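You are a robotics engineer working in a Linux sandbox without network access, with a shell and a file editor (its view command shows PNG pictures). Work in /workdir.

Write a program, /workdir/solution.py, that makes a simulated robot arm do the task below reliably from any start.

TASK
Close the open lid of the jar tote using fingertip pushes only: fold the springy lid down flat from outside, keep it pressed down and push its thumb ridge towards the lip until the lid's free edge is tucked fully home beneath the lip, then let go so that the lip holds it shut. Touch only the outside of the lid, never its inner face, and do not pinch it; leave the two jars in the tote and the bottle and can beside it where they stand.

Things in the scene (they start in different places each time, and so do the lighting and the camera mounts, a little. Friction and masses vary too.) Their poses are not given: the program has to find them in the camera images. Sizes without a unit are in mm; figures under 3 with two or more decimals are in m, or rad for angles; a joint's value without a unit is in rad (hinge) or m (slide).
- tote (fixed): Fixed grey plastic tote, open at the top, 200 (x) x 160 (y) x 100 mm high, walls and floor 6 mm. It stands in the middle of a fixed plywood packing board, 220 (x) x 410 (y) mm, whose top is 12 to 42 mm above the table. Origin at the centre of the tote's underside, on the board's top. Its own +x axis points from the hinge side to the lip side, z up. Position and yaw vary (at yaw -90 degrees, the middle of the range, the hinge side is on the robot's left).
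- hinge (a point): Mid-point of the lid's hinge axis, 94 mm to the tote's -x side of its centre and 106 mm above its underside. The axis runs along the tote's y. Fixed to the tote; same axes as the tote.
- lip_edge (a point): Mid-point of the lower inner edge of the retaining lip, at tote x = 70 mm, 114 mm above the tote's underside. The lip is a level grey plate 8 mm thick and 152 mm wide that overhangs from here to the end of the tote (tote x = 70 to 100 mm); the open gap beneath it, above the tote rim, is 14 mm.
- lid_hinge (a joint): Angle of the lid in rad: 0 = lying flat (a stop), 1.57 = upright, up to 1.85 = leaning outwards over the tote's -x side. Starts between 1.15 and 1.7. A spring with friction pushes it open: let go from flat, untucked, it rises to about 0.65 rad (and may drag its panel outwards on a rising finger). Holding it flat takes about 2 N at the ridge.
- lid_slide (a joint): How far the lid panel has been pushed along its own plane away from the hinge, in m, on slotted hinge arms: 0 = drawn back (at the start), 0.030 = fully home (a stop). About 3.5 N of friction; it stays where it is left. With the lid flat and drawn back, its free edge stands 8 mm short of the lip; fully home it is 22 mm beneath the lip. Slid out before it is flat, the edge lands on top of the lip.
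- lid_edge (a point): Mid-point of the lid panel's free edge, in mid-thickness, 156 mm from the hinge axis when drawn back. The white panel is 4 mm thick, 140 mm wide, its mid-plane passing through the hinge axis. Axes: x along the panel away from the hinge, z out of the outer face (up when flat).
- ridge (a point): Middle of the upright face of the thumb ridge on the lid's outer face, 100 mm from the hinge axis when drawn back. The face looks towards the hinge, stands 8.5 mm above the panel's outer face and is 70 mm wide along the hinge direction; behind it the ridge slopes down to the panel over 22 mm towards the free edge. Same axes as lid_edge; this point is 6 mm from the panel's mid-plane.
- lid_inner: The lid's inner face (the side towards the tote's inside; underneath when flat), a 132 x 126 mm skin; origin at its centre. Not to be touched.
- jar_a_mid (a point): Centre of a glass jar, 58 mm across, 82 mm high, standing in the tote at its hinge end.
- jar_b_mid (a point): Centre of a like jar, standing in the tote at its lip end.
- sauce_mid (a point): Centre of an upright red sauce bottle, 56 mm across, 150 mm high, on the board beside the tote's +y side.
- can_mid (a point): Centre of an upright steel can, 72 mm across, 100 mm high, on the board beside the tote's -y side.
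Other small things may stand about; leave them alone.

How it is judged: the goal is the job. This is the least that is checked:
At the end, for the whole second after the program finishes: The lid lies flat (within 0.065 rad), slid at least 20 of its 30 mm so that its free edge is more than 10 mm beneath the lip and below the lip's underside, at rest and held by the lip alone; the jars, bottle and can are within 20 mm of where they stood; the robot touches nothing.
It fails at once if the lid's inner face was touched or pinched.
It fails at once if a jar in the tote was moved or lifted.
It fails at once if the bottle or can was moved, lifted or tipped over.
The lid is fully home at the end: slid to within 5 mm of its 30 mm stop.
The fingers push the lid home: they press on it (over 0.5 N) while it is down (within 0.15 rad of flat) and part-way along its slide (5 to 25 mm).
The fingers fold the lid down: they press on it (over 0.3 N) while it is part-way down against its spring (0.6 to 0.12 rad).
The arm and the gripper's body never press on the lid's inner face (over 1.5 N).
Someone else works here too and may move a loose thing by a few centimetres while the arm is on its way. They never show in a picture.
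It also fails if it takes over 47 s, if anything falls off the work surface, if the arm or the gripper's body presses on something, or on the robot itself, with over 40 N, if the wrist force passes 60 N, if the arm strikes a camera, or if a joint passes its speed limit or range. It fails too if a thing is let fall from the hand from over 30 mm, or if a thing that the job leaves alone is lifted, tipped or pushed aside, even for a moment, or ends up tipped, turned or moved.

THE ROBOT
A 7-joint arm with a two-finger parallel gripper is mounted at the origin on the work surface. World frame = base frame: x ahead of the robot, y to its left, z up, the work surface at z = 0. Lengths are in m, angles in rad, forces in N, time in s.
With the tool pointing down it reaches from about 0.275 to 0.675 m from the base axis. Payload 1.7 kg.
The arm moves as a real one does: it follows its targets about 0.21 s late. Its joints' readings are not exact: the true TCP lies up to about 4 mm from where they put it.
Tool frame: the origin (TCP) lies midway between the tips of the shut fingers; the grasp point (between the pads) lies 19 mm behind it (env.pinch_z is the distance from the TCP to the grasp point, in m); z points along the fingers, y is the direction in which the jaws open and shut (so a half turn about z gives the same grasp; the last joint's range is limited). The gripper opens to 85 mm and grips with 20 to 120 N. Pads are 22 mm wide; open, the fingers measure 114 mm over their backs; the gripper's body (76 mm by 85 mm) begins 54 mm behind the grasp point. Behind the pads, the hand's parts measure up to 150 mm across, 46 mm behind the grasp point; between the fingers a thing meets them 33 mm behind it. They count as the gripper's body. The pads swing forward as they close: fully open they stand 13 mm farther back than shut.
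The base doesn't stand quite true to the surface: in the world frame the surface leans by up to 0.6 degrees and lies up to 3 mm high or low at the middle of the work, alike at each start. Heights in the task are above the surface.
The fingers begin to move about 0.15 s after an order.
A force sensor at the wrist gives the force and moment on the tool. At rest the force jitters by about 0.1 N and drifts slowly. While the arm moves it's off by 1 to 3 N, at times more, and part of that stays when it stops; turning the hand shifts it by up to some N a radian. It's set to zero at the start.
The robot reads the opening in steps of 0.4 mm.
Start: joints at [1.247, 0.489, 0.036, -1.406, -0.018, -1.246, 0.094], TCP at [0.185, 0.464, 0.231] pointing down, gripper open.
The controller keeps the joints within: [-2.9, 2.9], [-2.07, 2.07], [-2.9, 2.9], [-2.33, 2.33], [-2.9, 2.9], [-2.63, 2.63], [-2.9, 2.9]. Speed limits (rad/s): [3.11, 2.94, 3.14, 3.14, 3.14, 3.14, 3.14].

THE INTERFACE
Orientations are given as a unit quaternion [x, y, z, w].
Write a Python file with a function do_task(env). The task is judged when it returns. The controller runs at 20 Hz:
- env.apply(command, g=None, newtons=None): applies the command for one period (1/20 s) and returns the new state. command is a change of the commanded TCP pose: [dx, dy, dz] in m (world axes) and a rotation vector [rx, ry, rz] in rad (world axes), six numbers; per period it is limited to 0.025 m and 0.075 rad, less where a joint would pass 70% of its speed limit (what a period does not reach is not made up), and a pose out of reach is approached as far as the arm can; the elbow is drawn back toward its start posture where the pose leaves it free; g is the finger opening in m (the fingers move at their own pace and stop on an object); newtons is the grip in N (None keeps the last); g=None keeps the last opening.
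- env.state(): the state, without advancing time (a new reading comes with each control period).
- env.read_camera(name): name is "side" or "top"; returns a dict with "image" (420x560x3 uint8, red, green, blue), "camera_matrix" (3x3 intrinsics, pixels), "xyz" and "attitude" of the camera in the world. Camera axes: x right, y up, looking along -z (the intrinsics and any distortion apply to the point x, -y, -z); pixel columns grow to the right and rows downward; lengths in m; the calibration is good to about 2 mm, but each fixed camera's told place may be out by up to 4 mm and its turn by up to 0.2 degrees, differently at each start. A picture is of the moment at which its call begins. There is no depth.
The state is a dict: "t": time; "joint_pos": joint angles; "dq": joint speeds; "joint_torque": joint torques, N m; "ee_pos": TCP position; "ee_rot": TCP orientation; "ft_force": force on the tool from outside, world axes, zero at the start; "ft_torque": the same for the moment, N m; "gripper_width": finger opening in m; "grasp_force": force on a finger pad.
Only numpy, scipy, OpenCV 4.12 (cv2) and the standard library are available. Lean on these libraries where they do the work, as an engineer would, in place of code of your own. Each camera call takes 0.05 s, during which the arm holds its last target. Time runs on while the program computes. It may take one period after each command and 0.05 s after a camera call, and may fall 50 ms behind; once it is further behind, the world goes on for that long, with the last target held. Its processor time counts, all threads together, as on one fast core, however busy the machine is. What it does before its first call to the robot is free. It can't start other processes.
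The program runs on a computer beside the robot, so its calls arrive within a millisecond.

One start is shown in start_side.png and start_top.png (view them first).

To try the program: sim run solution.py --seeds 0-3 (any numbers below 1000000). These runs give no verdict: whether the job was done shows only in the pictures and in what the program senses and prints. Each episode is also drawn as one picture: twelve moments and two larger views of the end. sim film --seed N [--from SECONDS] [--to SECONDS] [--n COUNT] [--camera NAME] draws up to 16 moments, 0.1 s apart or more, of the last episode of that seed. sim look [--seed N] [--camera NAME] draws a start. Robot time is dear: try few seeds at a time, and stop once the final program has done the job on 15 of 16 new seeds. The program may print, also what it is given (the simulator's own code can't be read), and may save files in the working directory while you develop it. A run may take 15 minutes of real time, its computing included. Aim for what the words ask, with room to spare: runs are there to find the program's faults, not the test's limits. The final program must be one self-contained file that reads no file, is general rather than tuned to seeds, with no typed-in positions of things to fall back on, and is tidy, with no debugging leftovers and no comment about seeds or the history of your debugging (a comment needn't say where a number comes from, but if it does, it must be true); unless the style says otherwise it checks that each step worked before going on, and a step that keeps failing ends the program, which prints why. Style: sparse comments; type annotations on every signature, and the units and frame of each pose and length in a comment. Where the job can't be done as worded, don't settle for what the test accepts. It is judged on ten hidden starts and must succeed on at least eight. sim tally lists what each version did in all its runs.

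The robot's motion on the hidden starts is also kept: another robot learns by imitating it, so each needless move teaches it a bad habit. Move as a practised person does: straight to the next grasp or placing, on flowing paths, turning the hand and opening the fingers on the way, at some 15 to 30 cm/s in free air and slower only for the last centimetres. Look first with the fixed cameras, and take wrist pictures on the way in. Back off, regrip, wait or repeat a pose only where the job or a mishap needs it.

View /workdir/start_side.png

View /workdir/start_top.png

```bash
cd /workdir; ls -la; sim --help; sim run --help; sim look --help; nproc; python3 -c "import matplotlib; print(1)"
```

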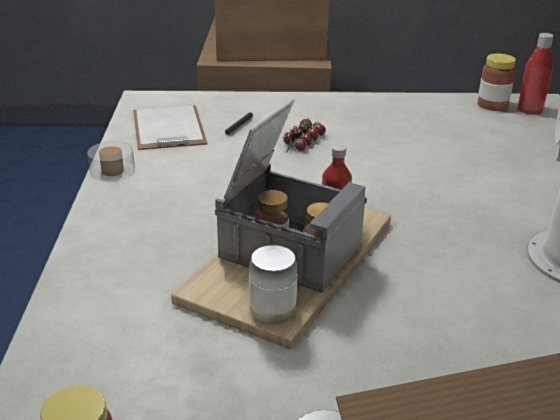

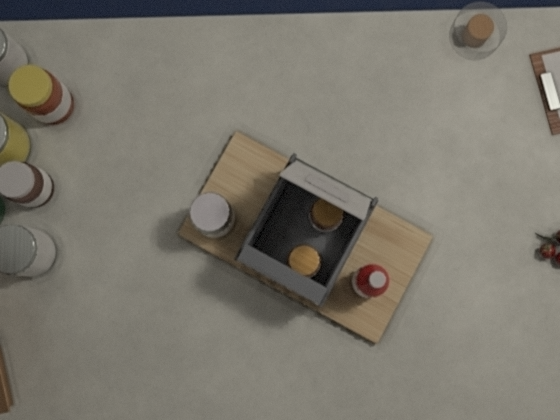

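```text
total 564
drwxr-xr-x  3 agent agent   4096 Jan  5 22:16 .
drwxr-xr-x 23 root  root    4096 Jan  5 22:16 ..
drwxr-xr-x  2 agent agent   4096 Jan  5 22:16 pics
-rw-r--r--  1 agent agent 290959 Jan  1  1970 start_side.png
-rw-r--r--  1 agent agent 269452 Jan  1  1970 start_top.png
usage: sim [-h] {run,look,film,tally} ...

positional arguments:
  {run,look,film,tally}

options:
  -h, --help            show this help message and exit
usage: sim run [-h] [--seeds SEEDS] [--film] program

positional arguments:
  program

options:
  -h, --help     show this help message and exit
  --seeds SEEDS
  --film
usage: sim look [-h] [--seed SEED] [--camera CAMERA]

options:
  -h, --help       show this help message and exit
  --seed SEED
  --camera CAMERA
4
Traceback (most recent call last):
  File "<string>", line 1, in <module>
    import matplotlib; print(1)
    ^^^^^^^^^^^^^^^^^
ModuleNotFoundError: No module named 'matplotlib'
```

```bash
cd /workdir; mkdir -p data; cat > cap.py <<'E'
import numpy as np, pickle, os, time
def do_task(env):
    d={n:env.read_camera(n) for n in ("side","top")}
    d['state']=env.state()
    k="%.5f"%d['top']['xyz'][0]
    pickle.dump(d,open(f'/workdir/data/c_{k}.pkl','wb'))
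    print(k,[a for a in dir(env) if a[0]!='_'],env.pinch_z)
    for n in ("side","top"): print({a:b for a,b in d[n].items() if a!='image'})
    print(d['state'])
E
sim run cap.py --seeds 0-7; ls data pics; sim look --seed 9
```

```text
seed 0: ran (1.4 s)
  peaks (forces smoothed over 0.04 s; joint_speed as a share of its limit): {'wrist_N': 0.02, 'joint_speed': 0.0}
  printed:
    0.39929 ['IKError', 'apply', 'pinch_z', 'read_camera', 'state'] 0.0187
    {'camera_matrix': array([[700.34071531,   0.        , 272.48017042],
           [  0.        , 700.34071531, 217.42645953],
           [  0.        ,   0.        ,   1.        ]]), 'xyz': array([0.57549285, 1.02350027, 0.70277667]), 'attitude': array([ 0.01060767,  0.49540096,  0.86857878, -0.00602306])}
    {'camera_matrix': array([[698.30755345,   0.        , 278.49754934],
           [  0.        , 698.30755345, 208.27247062],
           [  0.        ,   0.        ,   1.        ]]), 'xyz': array([0.39928976, 0.03730923, 1.25042344]), 'attitude': array([-0.04922855,  0.0495686 ,  0.7074518 , -0.70330041])}
    {'t': 0.1, 'joint_pos': array([ 1.24700808,  0.48942195,  0.03566083, -1.40595382, -0.01763797,
           -1.24650916,  0.09370087]), 'dq': array([ 3.19865556e-04,  4.16534052e-04, -7.40076612e-04,  5.83014825e-04,
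            6.53729081e-04, -2.38274995e-04, -9.41494577e-06]), 'joint_torque': array([-3.07854312e-01, -3.63157375e+01, -2.00701199e+00,  1.23777288e+01,
           -6.52979499e-01,  3.33461713e-02,  4.16746595e-02]), 'ee_pos': array([0.18532204, 0.46439931, 0.23128713]), 'ee_rot': array([ 8.27834701e-01,  5.60972109e-01, -6.50068428e-06, -2.26805800e-05]), 'ft_force': array([-0.01532786, -0.0586368 ,  0.03682585]), 'ft_torque': array([-0.00456101, -0.01217064, -0.01349707]), 'grasp_force': 0.0, 'gripper_width': 0.085555}
seed 1: ran (1.4 s)
  peaks (forces smoothed over 0.04 s; joint_speed as a share of its limit): {'wrist_N': 0.02, 'joint_speed': 0.0}
  printed:
    0.38444 ['IKError', 'apply', 'pinch_z', 'read_camera', 'state'] 0.0187
    {'camera_matrix': array([[700.34071531,   0.        , 272.48017042],
           [  0.        , 700.34071531, 217.42645953],
           [  0.        ,   0.        ,   1.        ]]), 'xyz': array([0.57511897, 1.03800893, 0.71698697]), 'attitude': array([0.00112396, 0.49140185, 0.87082105, 0.0139157 ])}
    {'camera_matrix': array([[698.30755345,   0.        , 278.49754934],
           [  0.        , 698.30755345, 208.27247062],
           [  0.        ,   0.        ,   1.        ]]), 'xyz': array([0.38444171, 0.04708177, 1.27321153]), 'attitude': array([-0.0534753 ,  0.05142245,  0.7123068 , -0.69793635])}
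    {'t': 0.1, 'joint_pos': array([ 1.24700889,  0.48942268,  0.03566076, -1.40595559, -0.0176378 ,
           -1.24650831,  0.09369935]), 'dq': array([ 2.28061872e-04, -2.18349878e-04,  5.29307124e-05,  5.65832257e-04,
           -2.06797475e-04,  9.48987714e-05, -1.30883605e-04]), 'joint_torque': array([-2.95628705e-01, -3.62952586e+01, -2.03648080e+00,  1.23337387e+01,
           -6.16881396e-01,  2.85176770e-02, -6.54155922e-02]), 'ee_pos': array([0.18532149, 0.46439897, 0.23128622]), 'ee_rot': array([ 8.27834069e-01,  5.60973041e-01, -7.19179413e-06, -2.22194773e-05]), 'ft_force': array([ 0.0861487 , -0.00638827,  0.02535807]), 'ft_torque': array([ 0.01178953, -0.00211178, -0.00066216]), 'grasp_force': 0.0, 'gripper_width': 0.085555}
seed 2: ran (1.4 s)
  peaks (forces smoothed over 0.04 s; joint_speed as a share of its limit): {'wrist_N': 0.02, 'joint_speed': 0.0}
  printed:
    0.39414 ['IKError', 'apply', 'pinch_z', 'read_camera', 'state'] 0.0187
    {'camera_matrix': array([[700.34071531,   0.        , 272.48017042],
           [  0.        , 700.34071531, 217.42645953],
           [  0.        ,   0.        ,   1.        ]]), 'xyz': array([0.57101302, 1.0406656 , 0.73842922]), 'attitude': array([ 0.00298318,  0.48778498,  0.87292812, -0.00730859])}
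    {'camera_matrix': array([[698.30755345,   0.        , 278.49754934],
           [  0.        , 698.30755345, 208.27247062],
           [  0.        ,   0.        ,   1.        ]]), 'xyz': array([0.39414261, 0.06498748, 1.2762433 ]), 'attitude': array([ 0.04187649, -0.05910208, -0.69928885,  0.71115991])}
    {'t': 0.1, 'joint_pos': array([ 1.24700465,  0.4894207 ,  0.0356595 , -1.40595449, -0.01763844,
           -1.24650919,  0.09370059]), 'dq': array([ 0.00039943,  0.00054442,  0.00023224,  0.00047344, -0.00082099,
            0.00013171,  0.00025286]), 'joint_torque': array([-2.77590277e-01, -3.63146728e+01, -2.05085470e+00,  1.23349296e+01,
           -5.89924944e-01, -3.25976194e-02, -2.66036782e-02]), 'ee_pos': array([0.18532426, 0.46439811, 0.23128764]), 'ee_rot': array([ 8.27835870e-01,  5.60970383e-01, -5.94484734e-06, -2.24170858e-05]), 'ft_force': array([ 0.03734257, -0.0234009 , -0.11248233]), 'ft_torque': array([ 0.00876582,  0.00797107, -0.00634383]), 'grasp_force': 0.0, 'gripper_width': 0.085555}
seed 3: ran (1.4 s)
  peaks (forces smoothed over 0.04 s; joint_speed as a share of its limit): {'wrist_N': 0.02, 'joint_speed': 0.0}
  printed:
    0.40742 ['IKError', 'apply', 'pinch_z', 'read_camera', 'state'] 0.0187
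    {'camera_matrix': array([[700.34071531,   0.        , 272.48017042],
           [  0.        , 700.34071531, 217.42645953],
           [  0.        ,   0.        ,   1.        ]]), 'xyz': array([0.55508278, 1.04543766, 0.70273803]), 'attitude': array([ 0.00723888,  0.5061853 ,  0.86238667, -0.00364349])}
    {'camera_matrix': array([[698.30755345,   0.        , 278.49754934],
           [  0.        , 698.30755345, 208.27247062],
           [  0.        ,   0.        ,   1.        ]]), 'xyz': array([0.40741529, 0.04806222, 1.27743429]), 'attitude': array([ 0.04440407, -0.03595653, -0.69796152,  0.71385231])}
    {'t': 0.1, 'joint_pos': array([ 1.24700684,  0.48942211,  0.03566107, -1.40595485, -0.01763951,
           -1.24650995,  0.09369983]), 'dq': array([-1.06130056e-04,  3.05462398e-04, -9.61890560e-05,  9.64768055e-04,
           -5.89374037e-04, -3.06004882e-04, -5.45291642e-05]), 'joint_torque': array([-2.94867430e-01, -3.63495182e+01, -2.03946386e+00,  1.22762787e+01,
           -6.59841467e-01, -2.82006935e-03,  1.75686228e-02]), 'ee_pos': array([0.18532276, 0.46439838, 0.23128679]), 'ee_rot': array([ 8.27834553e-01,  5.60972328e-01, -6.84072706e-06, -2.15358567e-05]), 'ft_force': array([-0.06148098, -0.03083145, -0.02250846]), 'ft_torque': array([-0.01225266, -0.01036623, -0.00608414]), 'grasp_force': 0.0, 'gripper_width': 0.085555}
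seed 4: ran (1.4 s)
  peaks (forces smoothed over 0.04 s; joint_speed as a share of its limit): {'wrist_N': 0.02, 'joint_speed': 0.0}
  printed:
    0.38512 ['IKError', 'apply', 'pinch_z', 'read_camera', 'state'] 0.0187
    {'camera_matrix': array([[700.34071531,   0.        , 272.48017042],
           [  0.        , 700.34071531, 217.42645953],
           [  0.        ,   0.        ,   1.        ]]), 'xyz': array([0.59096146, 1.01152586, 0.73129334]), 'attitude': array([0.01708982, 0.48807249, 0.87247086, 0.01696426])}
    {'camera_matrix': array([[698.30755345,   0.        , 278.49754934],
           [  0.        , 698.30755345, 208.27247062],
           [  0.        ,   0.        ,   1.        ]]), 'xyz': array([0.38512212, 0.03426081, 1.27744373]), 'attitude': array([ 0.05911966, -0.04736682, -0.70086239,  0.70926241])}
    {'t': 0.1, 'joint_pos': array([ 1.24700772,  0.48942219,  0.03566161, -1.40595351, -0.01763886,
           -1.24651036,  0.09370219]), 'dq': array([-6.85686247e-05,  2.53422729e-04, -2.63219646e-04,  9.04693504e-04,
           -2.63751696e-04, -2.70620101e-04, -2.54593324e-04]), 'joint_torque': array([-2.75279586e-01, -3.63160095e+01, -2.02363202e+00,  1.23807835e+01,
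           -6.18724880e-01,  1.38519072e-03, -1.74742568e-02]), 'ee_pos': array([0.18532207, 0.46439912, 0.2312871 ]), 'ee_rot': array([ 8.27834901e-01,  5.60971814e-01, -6.78396153e-06, -2.21446232e-05]), 'ft_force': array([-0.058239  , -0.01891666,  0.03788664]), 'ft_torque': array([0.0018604 , 0.0059996 , 0.00372109]), 'grasp_force': 0.0, 'gripper_width': 0.085555}
seed 5: ran (1.4 s)
  peaks (forces smoothed over 0.04 s; joint_speed as a share of its limit): {'wrist_N': 0.02, 'joint_speed': 0.0}
  printed:
    0.39329 ['IKError', 'apply', 'pinch_z', 'read_camera', 'state'] 0.0187
    {'camera_matrix': array([[700.34071531,   0.        , 272.48017042],
           [  0.        , 700.34071531, 217.42645953],
           [  0.        ,   0.        ,   1.        ]]), 'xyz': array([0.55928011, 1.03488527, 0.72144481]), 'attitude': array([-0.00248004,  0.49828986,  0.86693947,  0.01081737])}
    {'camera_matrix': array([[698.30755345,   0.        , 278.49754934],
           [  0.        , 698.30755345, 208.27247062],
           [  0.        ,   0.        ,   1.        ]]), 'xyz': array([0.3932861 , 0.05959481, 1.26451247]), 'attitude': array([-0.04209083,  0.05333972,  0.71026252, -0.70064997])}
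    {'t': 0.1, 'joint_pos': array([ 1.24700832,  0.48941944,  0.03566148, -1.40595533, -0.01764097,
           -1.24650899,  0.09369953]), 'dq': array([-0.00040952, -0.0006838 , -0.00081741,  0.00094536, -0.00016831,
           -0.00068144,  0.00035225]), 'joint_torque': array([-2.98778245e-01, -3.62987061e+01, -2.02437320e+00,  1.23612853e+01,
           -6.74059875e-01, -9.27637116e-03,  3.67786002e-02]), 'ee_pos': array([0.1853224 , 0.4643989 , 0.23128803]), 'ee_rot': array([ 8.27833822e-01,  5.60973406e-01, -5.20998974e-06, -2.20480400e-05]), 'ft_force': array([ 0.05130349,  0.01194553, -0.04946394]), 'ft_torque': array([-0.00272054,  0.00105123,  0.01196774]), 'grasp_force': 0.0, 'gripper_width': 0.085555}
seed 6: ran (1.4 s)
  peaks (forces smoothed over 0.04 s; joint_speed as a share of its limit): {'wrist_N': 0.02, 'joint_speed': 0.0}
  printed:
    0.42134 ['IKError', 'apply', 'pinch_z', 'read_camera', 'state'] 0.0187
    {'camera_matrix': array([[700.34071531,   0.        , 272.48017042],
           [  0.        , 700.34071531, 217.42645953],
           [  0.        ,   0.        ,   1.        ]]), 'xyz': array([0.57656039, 1.02216229, 0.71445208]), 'attitude': array([ 1.70888310e-02,  5.00625601e-01,  8.65495206e-01, -1.66638232e-04])}
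    {'camera_matrix': array([[698.30755345,   0.        , 278.49754934],
           [  0.        , 698.30755345, 208.27247062],
           [  0.        ,   0.        ,   1.        ]]), 'xyz': array([0.4213439 , 0.03309609, 1.26521044]), 'attitude': array([ 0.0436403 , -0.04313925, -0.70156475,  0.70995875])}
    {'t': 0.1, 'joint_pos': array([ 1.24700692,  0.48942171,  0.03566269, -1.40595352, -0.01764019,
           -1.24651025,  0.09370024]), 'dq': array([-4.39541962e-04, -5.55075464e-05, -1.49256975e-04,  1.41553962e-04,
           -2.28116811e-04, -9.20842927e-05,  1.61844469e-04]), 'joint_torque': array([-3.01444860e-01, -3.63160523e+01, -2.05614505e+00,  1.23030930e+01,
           -6.44394823e-01,  4.45730940e-02,  5.72106938e-03]), 'ee_pos': array([0.1853224 , 0.46439919, 0.23128734]), 'ee_rot': array([ 8.27834191e-01,  5.60972862e-01, -6.30869783e-06, -2.20369412e-05]), 'ft_force': array([-0.03596812, -0.06651381,  0.05495957]), 'ft_torque': array([-0.00901605,  0.00250246,  0.00072468]), 'grasp_force': 0.0, 'gripper_width': 0.085555}
seed 7: ran (1.4 s)
  peaks (forces smoothed over 0.04 s; joint_speed as a share of its limit): {'wrist_N': 0.02, 'joint_speed': 0.0}
  printed:
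    0.38161 ['IKError', 'apply', 'pinch_z', 'read_camera', 'state'] 0.0187
    {'camera_matrix': array([[700.34071531,   0.        , 272.48017042],
           [  0.        , 700.34071531, 217.42645953],
           [  0.        ,   0.        ,   1.        ]]), 'xyz': array([0.55769808, 1.01808856, 0.72212648]), 'attitude': array([-0.0013507 ,  0.4819627 ,  0.87606348,  0.0149301 ])}
    {'camera_matrix': array([[698.30755345,   0.        , 278.49754934],
           [  0.        , 698.30755345, 208.27247062],
           [  0.        ,   0.        ,   1.        ]]), 'xyz': array([0.38160687, 0.03874439, 1.25671585]), 'attitude': array([ 0.05916557, -0.04734865, -0.69532336,  0.71469082])}
    {'t': 0.1, 'joint_pos': array([ 1.24700395,  0.48942214,  0.03565998, -1.40595467, -0.01763849,
           -1.24650958,  0.09369995]), 'dq': array([-2.98406829e-04,  5.49909792e-04, -4.91929799e-04,  2.75105628e-04,
           -1.98656969e-04,  4.00468002e-05,  5.25742223e-04]), 'joint_torque': array([-2.92415279e-01, -3.62941580e+01, -2.03646650e+00,  1.23507849e+01,
           -6.38667752e-01,  5.96170427e-04,  2.44186139e-05]), 'ee_pos': array([0.18532432, 0.46439783, 0.23128684]), 'ee_rot': array([ 8.27835762e-01,  5.60970544e-01, -6.78577505e-06, -2.18732229e-05]), 'ft_force': array([ 0.08850054, -0.02372576, -0.06172203]), 'ft_torque': array([-0.00672733, -0.00349745,  0.00397603]), 'grasp_force': 0.0, 'gripper_width': 0.085555}
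8 run
data:
c_0.38161.pkl
c_0.38444.pkl
c_0.38512.pkl
c_0.39329.pkl
c_0.39414.pkl
c_0.39929.pkl
c_0.40742.pkl
c_0.42134.pkl

pics:
picture: /workdir/pics/look_1.png
```

```bash
cd /workdir; i=0; for k in 0.39929 0.38444 0.39414 0.40742 0.38512 0.39329 0.42134 0.38161; do mv data/c_$k.pkl data/s$i.pkl; i=$((i+1)); done
cat > mont.py <<'E'
import pickle,cv2,numpy as np
D=[pickle.load(open(f'data/s{i}.pkl','rb')) for i in range(8)]
for n in('side','top'):
    im=[d[n]['image'][:,:,::-1] for d in D]+[np.zeros((420,560,3),np.uint8)]
    cv2.imwrite(f'pics/m_{n}.png',np.vstack([np.hstack(im[i:i+3]) for i in(0,3,6)]))
E
python3 mont.py
```

View /workdir/pics/m_side.png

View /workdir/pics/m_top.png

View /workdir/pics/look_1.png

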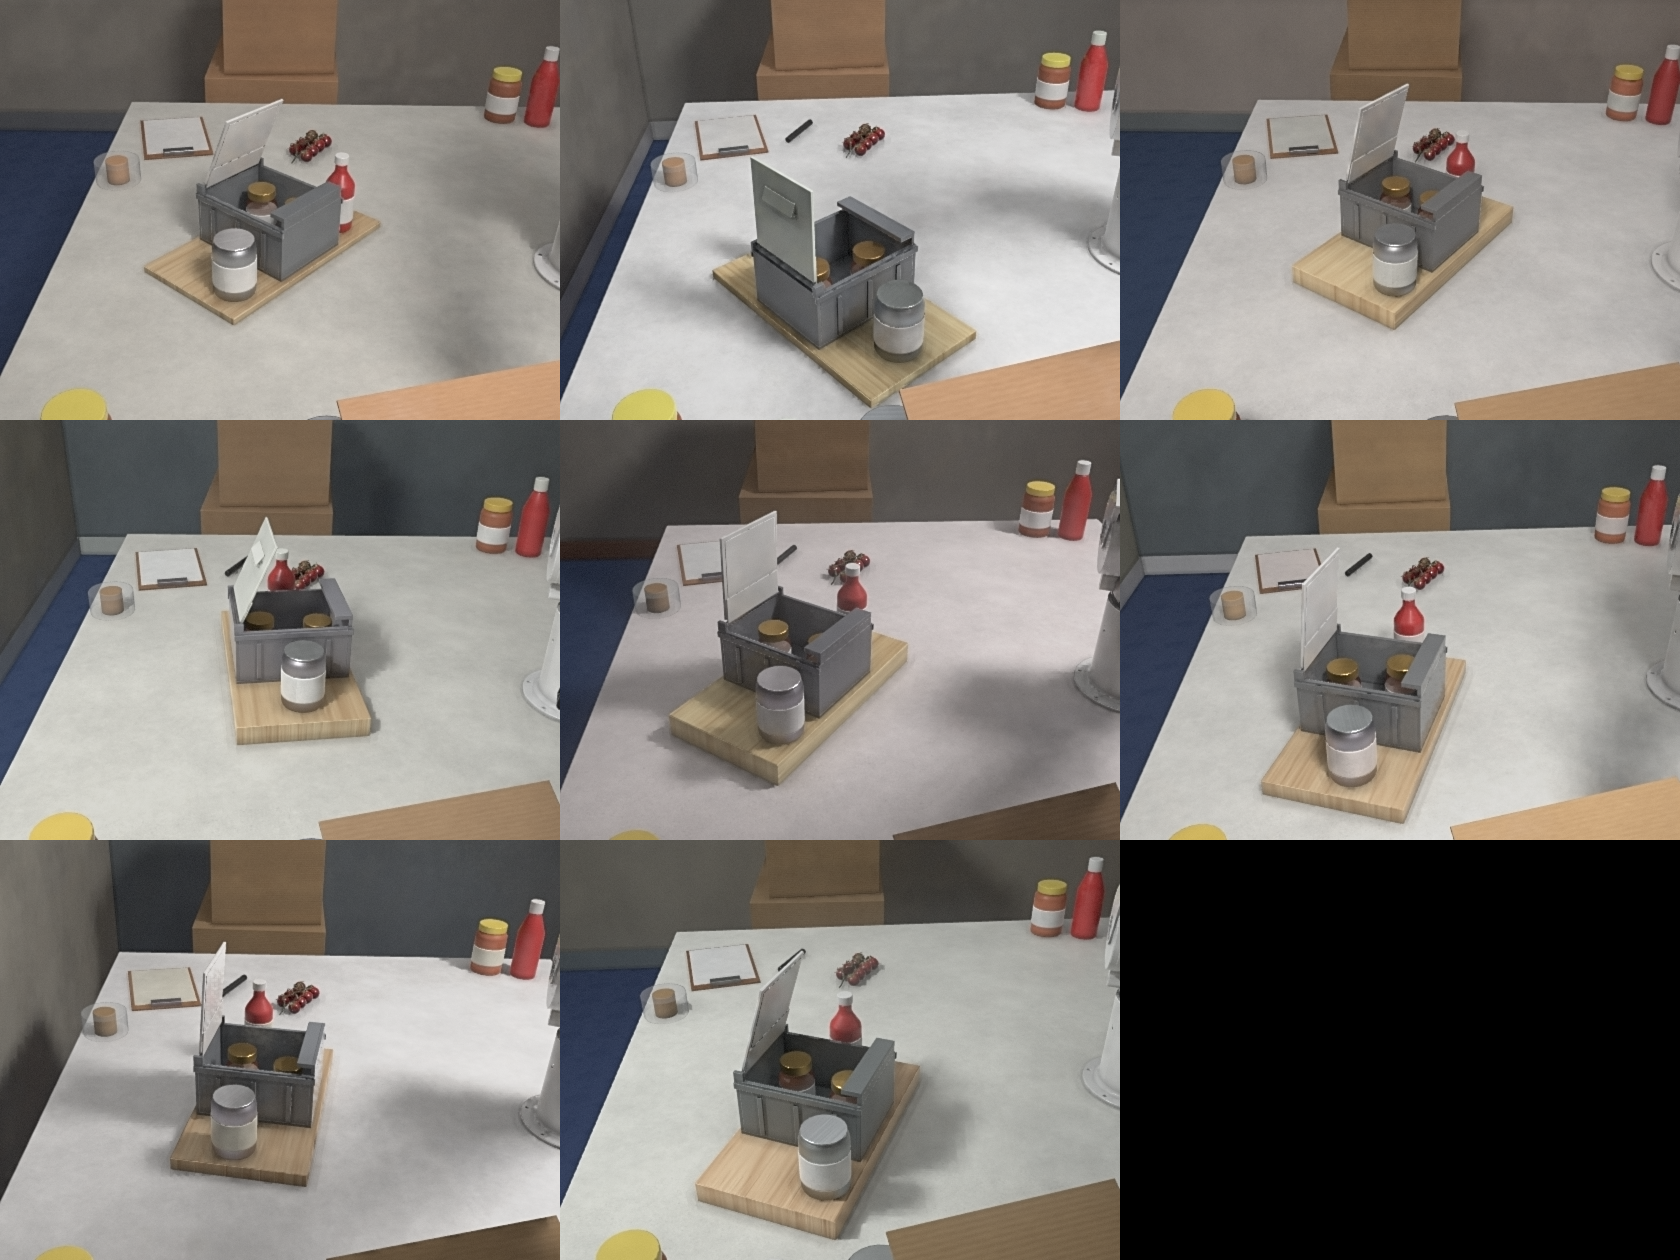

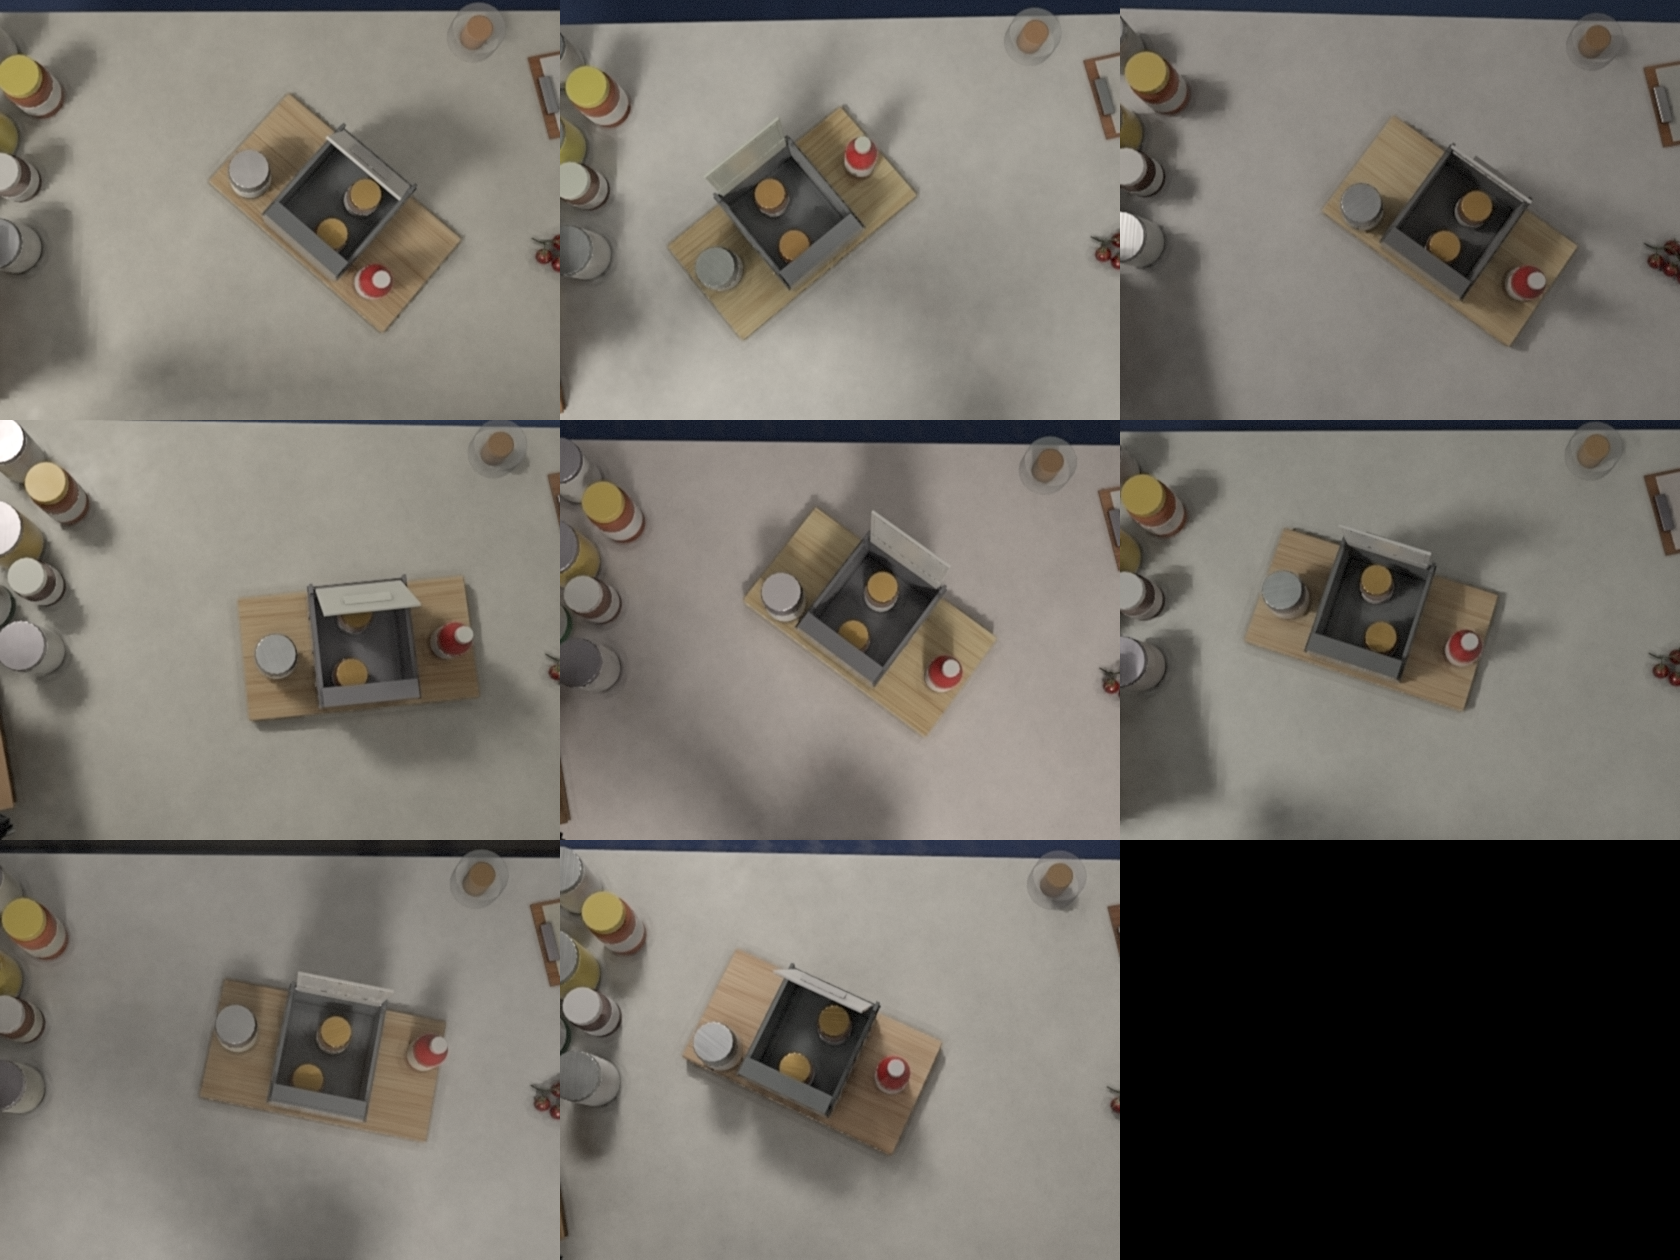

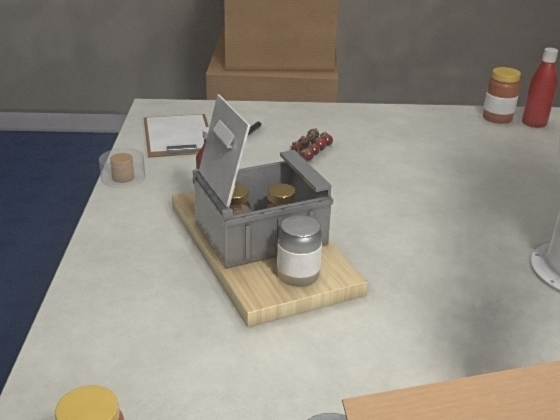

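```bash
cd /workdir; cat > zoom.py <<'E'
import pickle,cv2,numpy as np
from scipy.spatial.transform import Rotation as R
def proj(c,P):
    q=R.from_quat(c['attitude']).inv().apply(P-c['xyz'])*[1,-1,-1]; q=q@c['camera_matrix'].T; return q[...,:2]/q[...,2:]
def back(c,uv,z):
    d=R.from_quat(c['attitude']).apply(np.linalg.solve(c['camera_matrix'],[*uv,1])*[1,-1,-1]); return c['xyz']+d*(z-c['xyz'][2])/d[2]
rows=[]
for i,uv in((0,(338,203)),(1,(228,212)),(3,(362,222))):
    d=pickle.load(open(f'data/s{i}.pkl','rb')); P=back(d['top'],uv,.13); print(P)
    r=[]
    for n in('side','top'):
        u,v=proj(d[n],P).astype(int); r.append(cv2.resize(d[n]['image'][v-110:v+110,u-110:u+110,::-1],None,fx=3,fy=3,interpolation=cv2.INTER_CUBIC))
    rows.append(np.vstack(r))
cv2.imwrite('pics/z.png',np.hstack(rows))
E
python3 zoom.py
```

View /workdir/pics/z.png

```text
[ 0.56505894 -0.06026181  0.13      ]
[0.55097047 0.13234445 0.13      ]
[ 0.51854459 -0.07481382  0.13      ]
```

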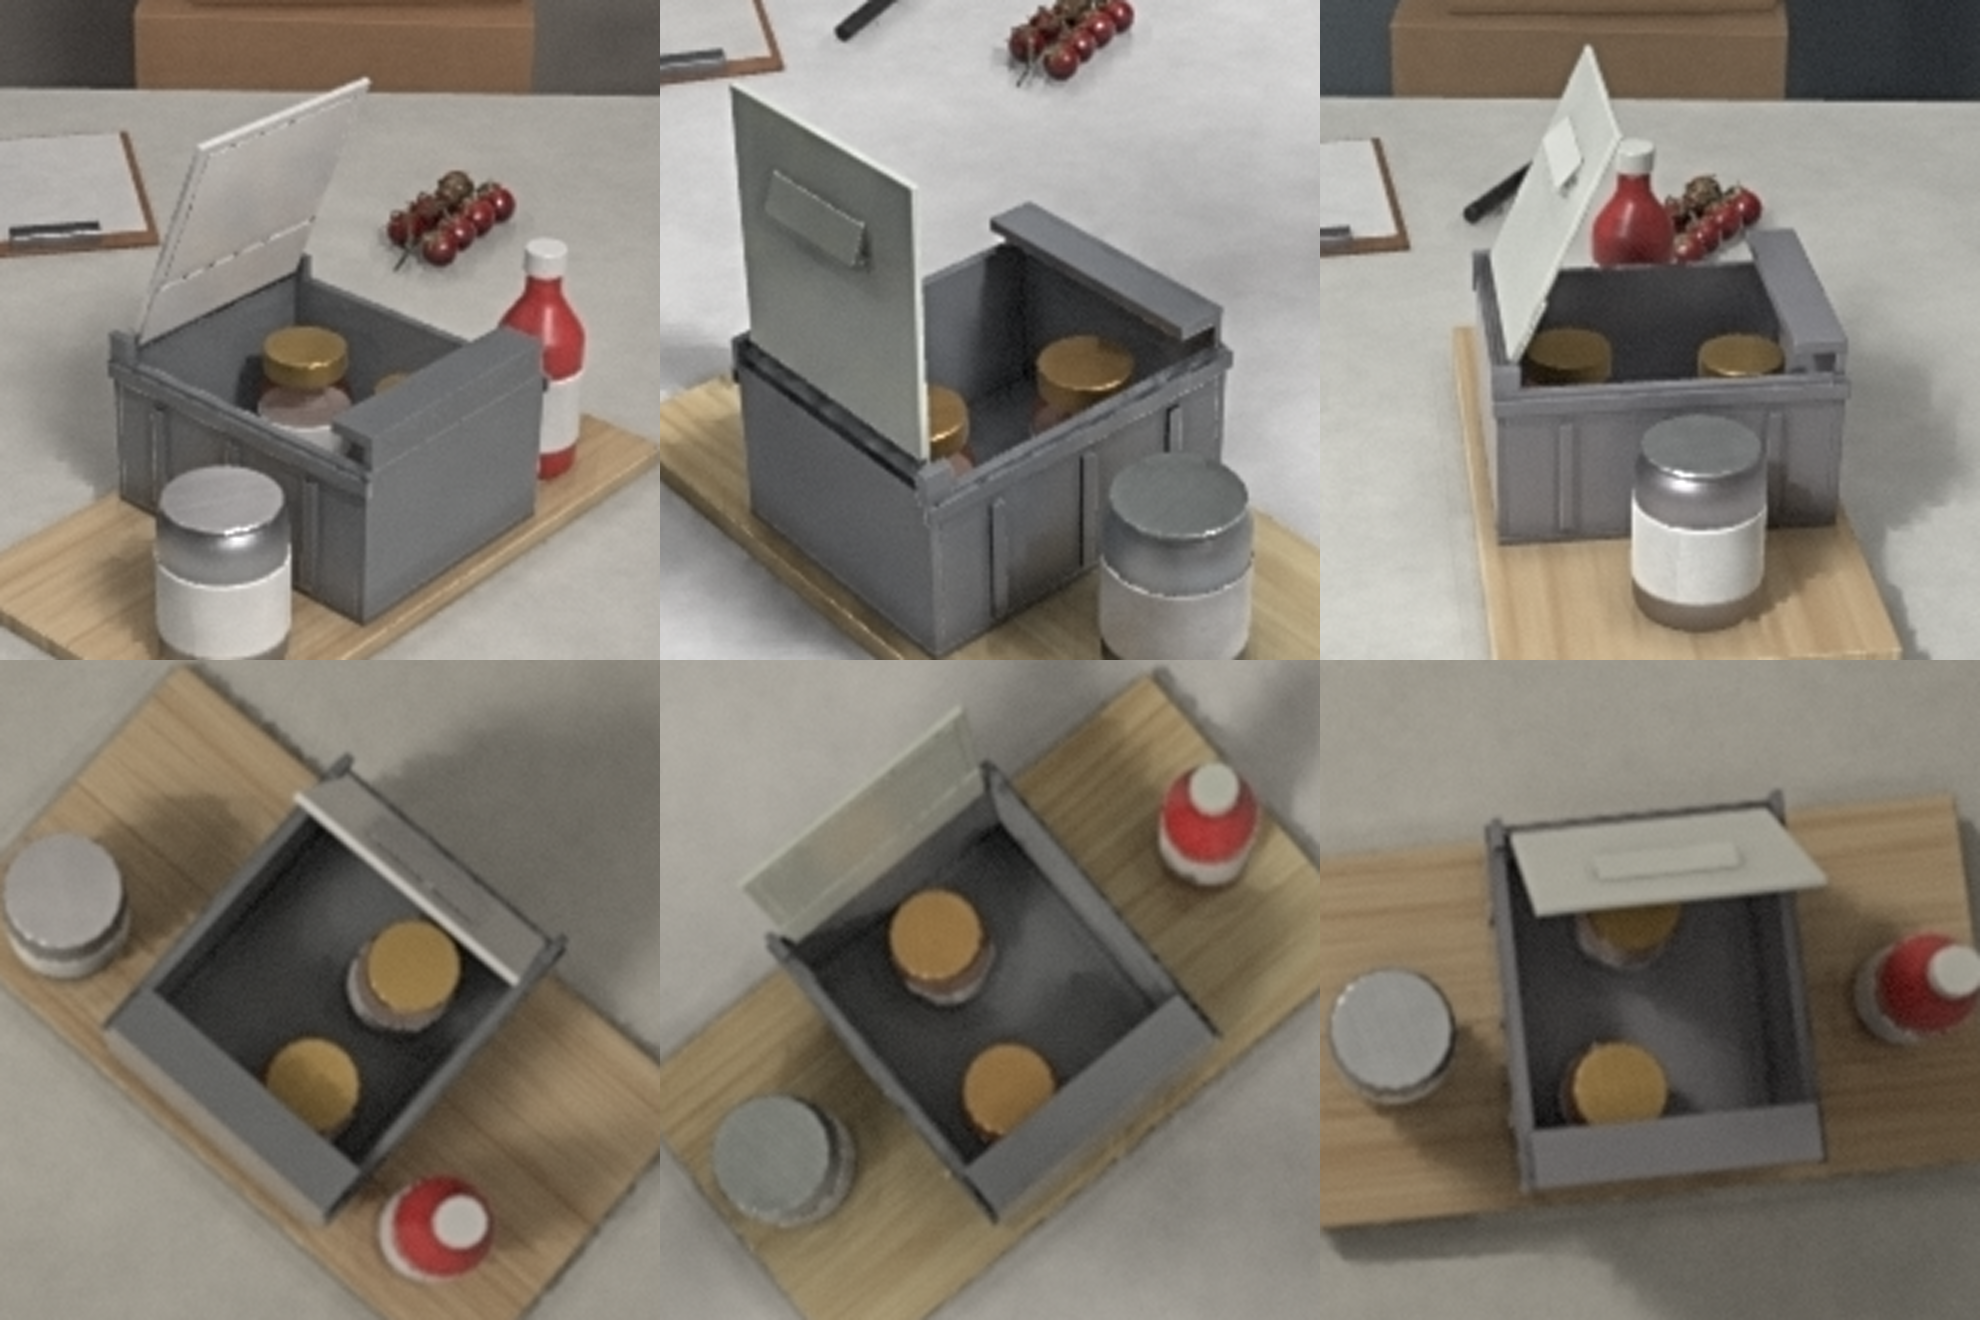

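```bash
cd /workdir; cat > kin.py <<'E'
import numpy as np, pickle
def do_task(env):
    L=[env.state()]
    def go(c,n):
        for i in range(n):
            s=env.apply(np.array(c)*(1-np.cos(2*np.pi*(i+.5)/n))/n,g=0.0); L.append(s)
    go([.15,-.12,.12,0,0,.6],25)
    go([0,0,0,.4,0,0],15); go([0,0,0,-.4,0,0],15);go([0,0,0,0,.4,0],15); go([0,0,-.1,0,-.4,0],15); go([0]*6,10)
    d={n:env.read_camera(n) for n in ("side","top")}
    pickle.dump((L,d),open('/workdir/data/kin.pkl','wb'))
E
sim run kin.py --seeds 0
cat > fitk.py <<'E'
import pickle,numpy as np,cv2
from scipy.spatial.transform import Rotation as R
from scipy.optimize import least_squares
np.set_printoptions(precision=4,suppress=True,linewidth=150)
L,d=pickle.load(open('data/kin.pkl','rb'))
AX=np.array([[0,0,1],[0,1,0],[0,0,1],[0,-1,0],[0,0,1],[0,-1,0],[0,0,1.]])
def fk(q,p):
    off=[[0,0,0],[p[4],0,p[0]],[0,0,0],[p[5],0,p[1]],[p[6],0,0],[0,0,p[2]],[p[7],p[9],0]]
    r=R.identity();x=np.zeros(3)
    for a,o,t in zip(AX,off,q): x=x+r.apply(o); r=r*R.from_rotvec(a*t)
    return x+r.apply([0,0,p[3]]), r*R.from_rotvec([0,0,p[8]])
def res(p):
    o=[]
    for s in L:
        x,r=fk(s['joint_pos'],p); o+=[*(x-s['ee_pos']),*(r*R.from_quat(s['ee_rot']).inv()).as_rotvec()]
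    return o
s=least_squares(res,[.3,.35,.35,.25,0,0,0,0,3,0]);print(s.x,np.abs(s.fun).max())
for s in L[::3]: print(round(s['t'],2),s['ee_pos'],s['ft_force'],s['gripper_width'],s['grasp_force'])
cv2.imwrite('pics/z.png',cv2.resize(np.hstack([d[n]['image'][:,:,::-1] for n in d]),None,fx=1.7,fy=1.7,interpolation=cv2.INTER_CUBIC))
E
python3 fitk.py
```

View /workdir/pics/z.png

```text
seed 0: ran (6.15 s)
  peaks (forces smoothed over 0.04 s; joint_speed as a share of its limit): {'wrist_N': 0.79, 'joint_speed': 0.5}
seed 0 drawn, picture: /workdir/pics/film_9_0.png
1 run
[ 0.2831  0.4364  0.3062  0.308   0.0031  0.0224  0.0232  0.0117  3.1409 -0.0392] 0.0029456881318167816
0.0 [0.1853 0.4644 0.2313] [0. 0. 0.] 0.085555 0.0
0.15 [0.1853 0.4644 0.2313] [ 0.0118  0.077  -0.0308] 0.085555 0.0
0.3 [0.1865 0.4634 0.2323] [-0.586   0.2774 -0.0128] 0.066385 0.0
0.45 [0.1941 0.4569 0.2386] [-0.3558  0.6498  0.2205] 0.044020000000000004 0.0
0.6 [0.2134 0.4419 0.2541] [-1.9742  0.4101 -0.5017] 0.020235 0.0
0.75 [0.2437 0.4187 0.2784] [-3.1855 -1.0321  0.7111] 0.000355 0.0
0.9 [0.2783 0.3918 0.3058] [-1.741  -1.0001 -0.3243] 0.0 0.0
1.05 [0.308  0.3679 0.329 ] [-0.8362 -0.0497  0.7301] 0.0 0.0
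1.2 [0.3267 0.3522 0.3436] [-0.1739  0.411  -0.1636] 0.0 0.0
1.35 [0.3339 0.3458 0.3498] [-1.4713  0.0283 -0.5133] 0.0 0.0
1.5 [0.3345 0.3454 0.3508] [-1.449   0.4793 -0.0151] 0.0 0.0
1.65 [0.3338 0.3468 0.3495] [-1.2792  0.7719  0.6081] 0.0 0.0
1.8 [0.3334 0.3463 0.35  ] [-2.0553  0.4516  0.1743] 0.0 0.0
1.95 [0.334  0.3443 0.3517] [-0.643  -0.4306  0.2679] 0.0 0.0
2.1 [0.3352 0.3433 0.3525] [-1.6589 -0.4641  0.9649] 0.0 0.0
2.25 [0.3354 0.344  0.3519] [-1.6728  0.1565  0.6922] 0.0 0.0
2.4 [0.3358 0.3428 0.3519] [-1.5011 -0.5907  0.1477] 0.0 0.0
2.55 [0.3348 0.3438 0.3517] [-1.6513 -0.2563  0.5718] 0.0 0.0
2.7 [0.3341 0.3459 0.3501] [-1.6444  0.7572 -0.3629] 0.0 0.0
2.85 [0.3341 0.3466 0.349 ] [-1.4786 -0.1095  0.0883] 0.0 0.0
3.0 [0.3344 0.345  0.3513] [-1.986  -0.8071  0.1041] 0.0 0.0
3.15 [0.3336 0.345  0.3537] [-1.7744 -0.1336 -0.1591] 0.0 0.0
3.3 [0.3341 0.3452 0.3532] [-1.5534 -0.4632  0.0694] 0.0 0.0
3.45 [0.3362 0.3446 0.3505] [-1.5169 -0.0628  0.8311] 0.0 0.0
3.6 [0.3373 0.3436 0.3492] [-1.4431 -0.0024 -0.3994] 0.0 0.0
3.75 [0.3362 0.3441 0.3492] [-1.365  -0.2941  0.8709] 0.0 0.0
3.9 [0.3365 0.3454 0.3346] [-0.7885 -0.6147 -0.0574] 0.0 0.0
4.05 [0.336  0.3462 0.3051] [-1.0276 -0.2128  0.8282] 0.0 0.0
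4.2 [0.3338 0.3463 0.2752] [-1.0139 -1.0242  0.3981] 0.0 0.0
4.35 [0.3324 0.3462 0.259 ] [-1.8348 -0.5287 -0.9935] 0.0 0.0
4.5 [0.334  0.3456 0.2539] [-1.4421 -0.0092 -0.3583] 0.0 0.0
4.65 [0.3356 0.3445 0.2525] [-1.3917 -0.0832 -0.0888] 0.0 0.0
```

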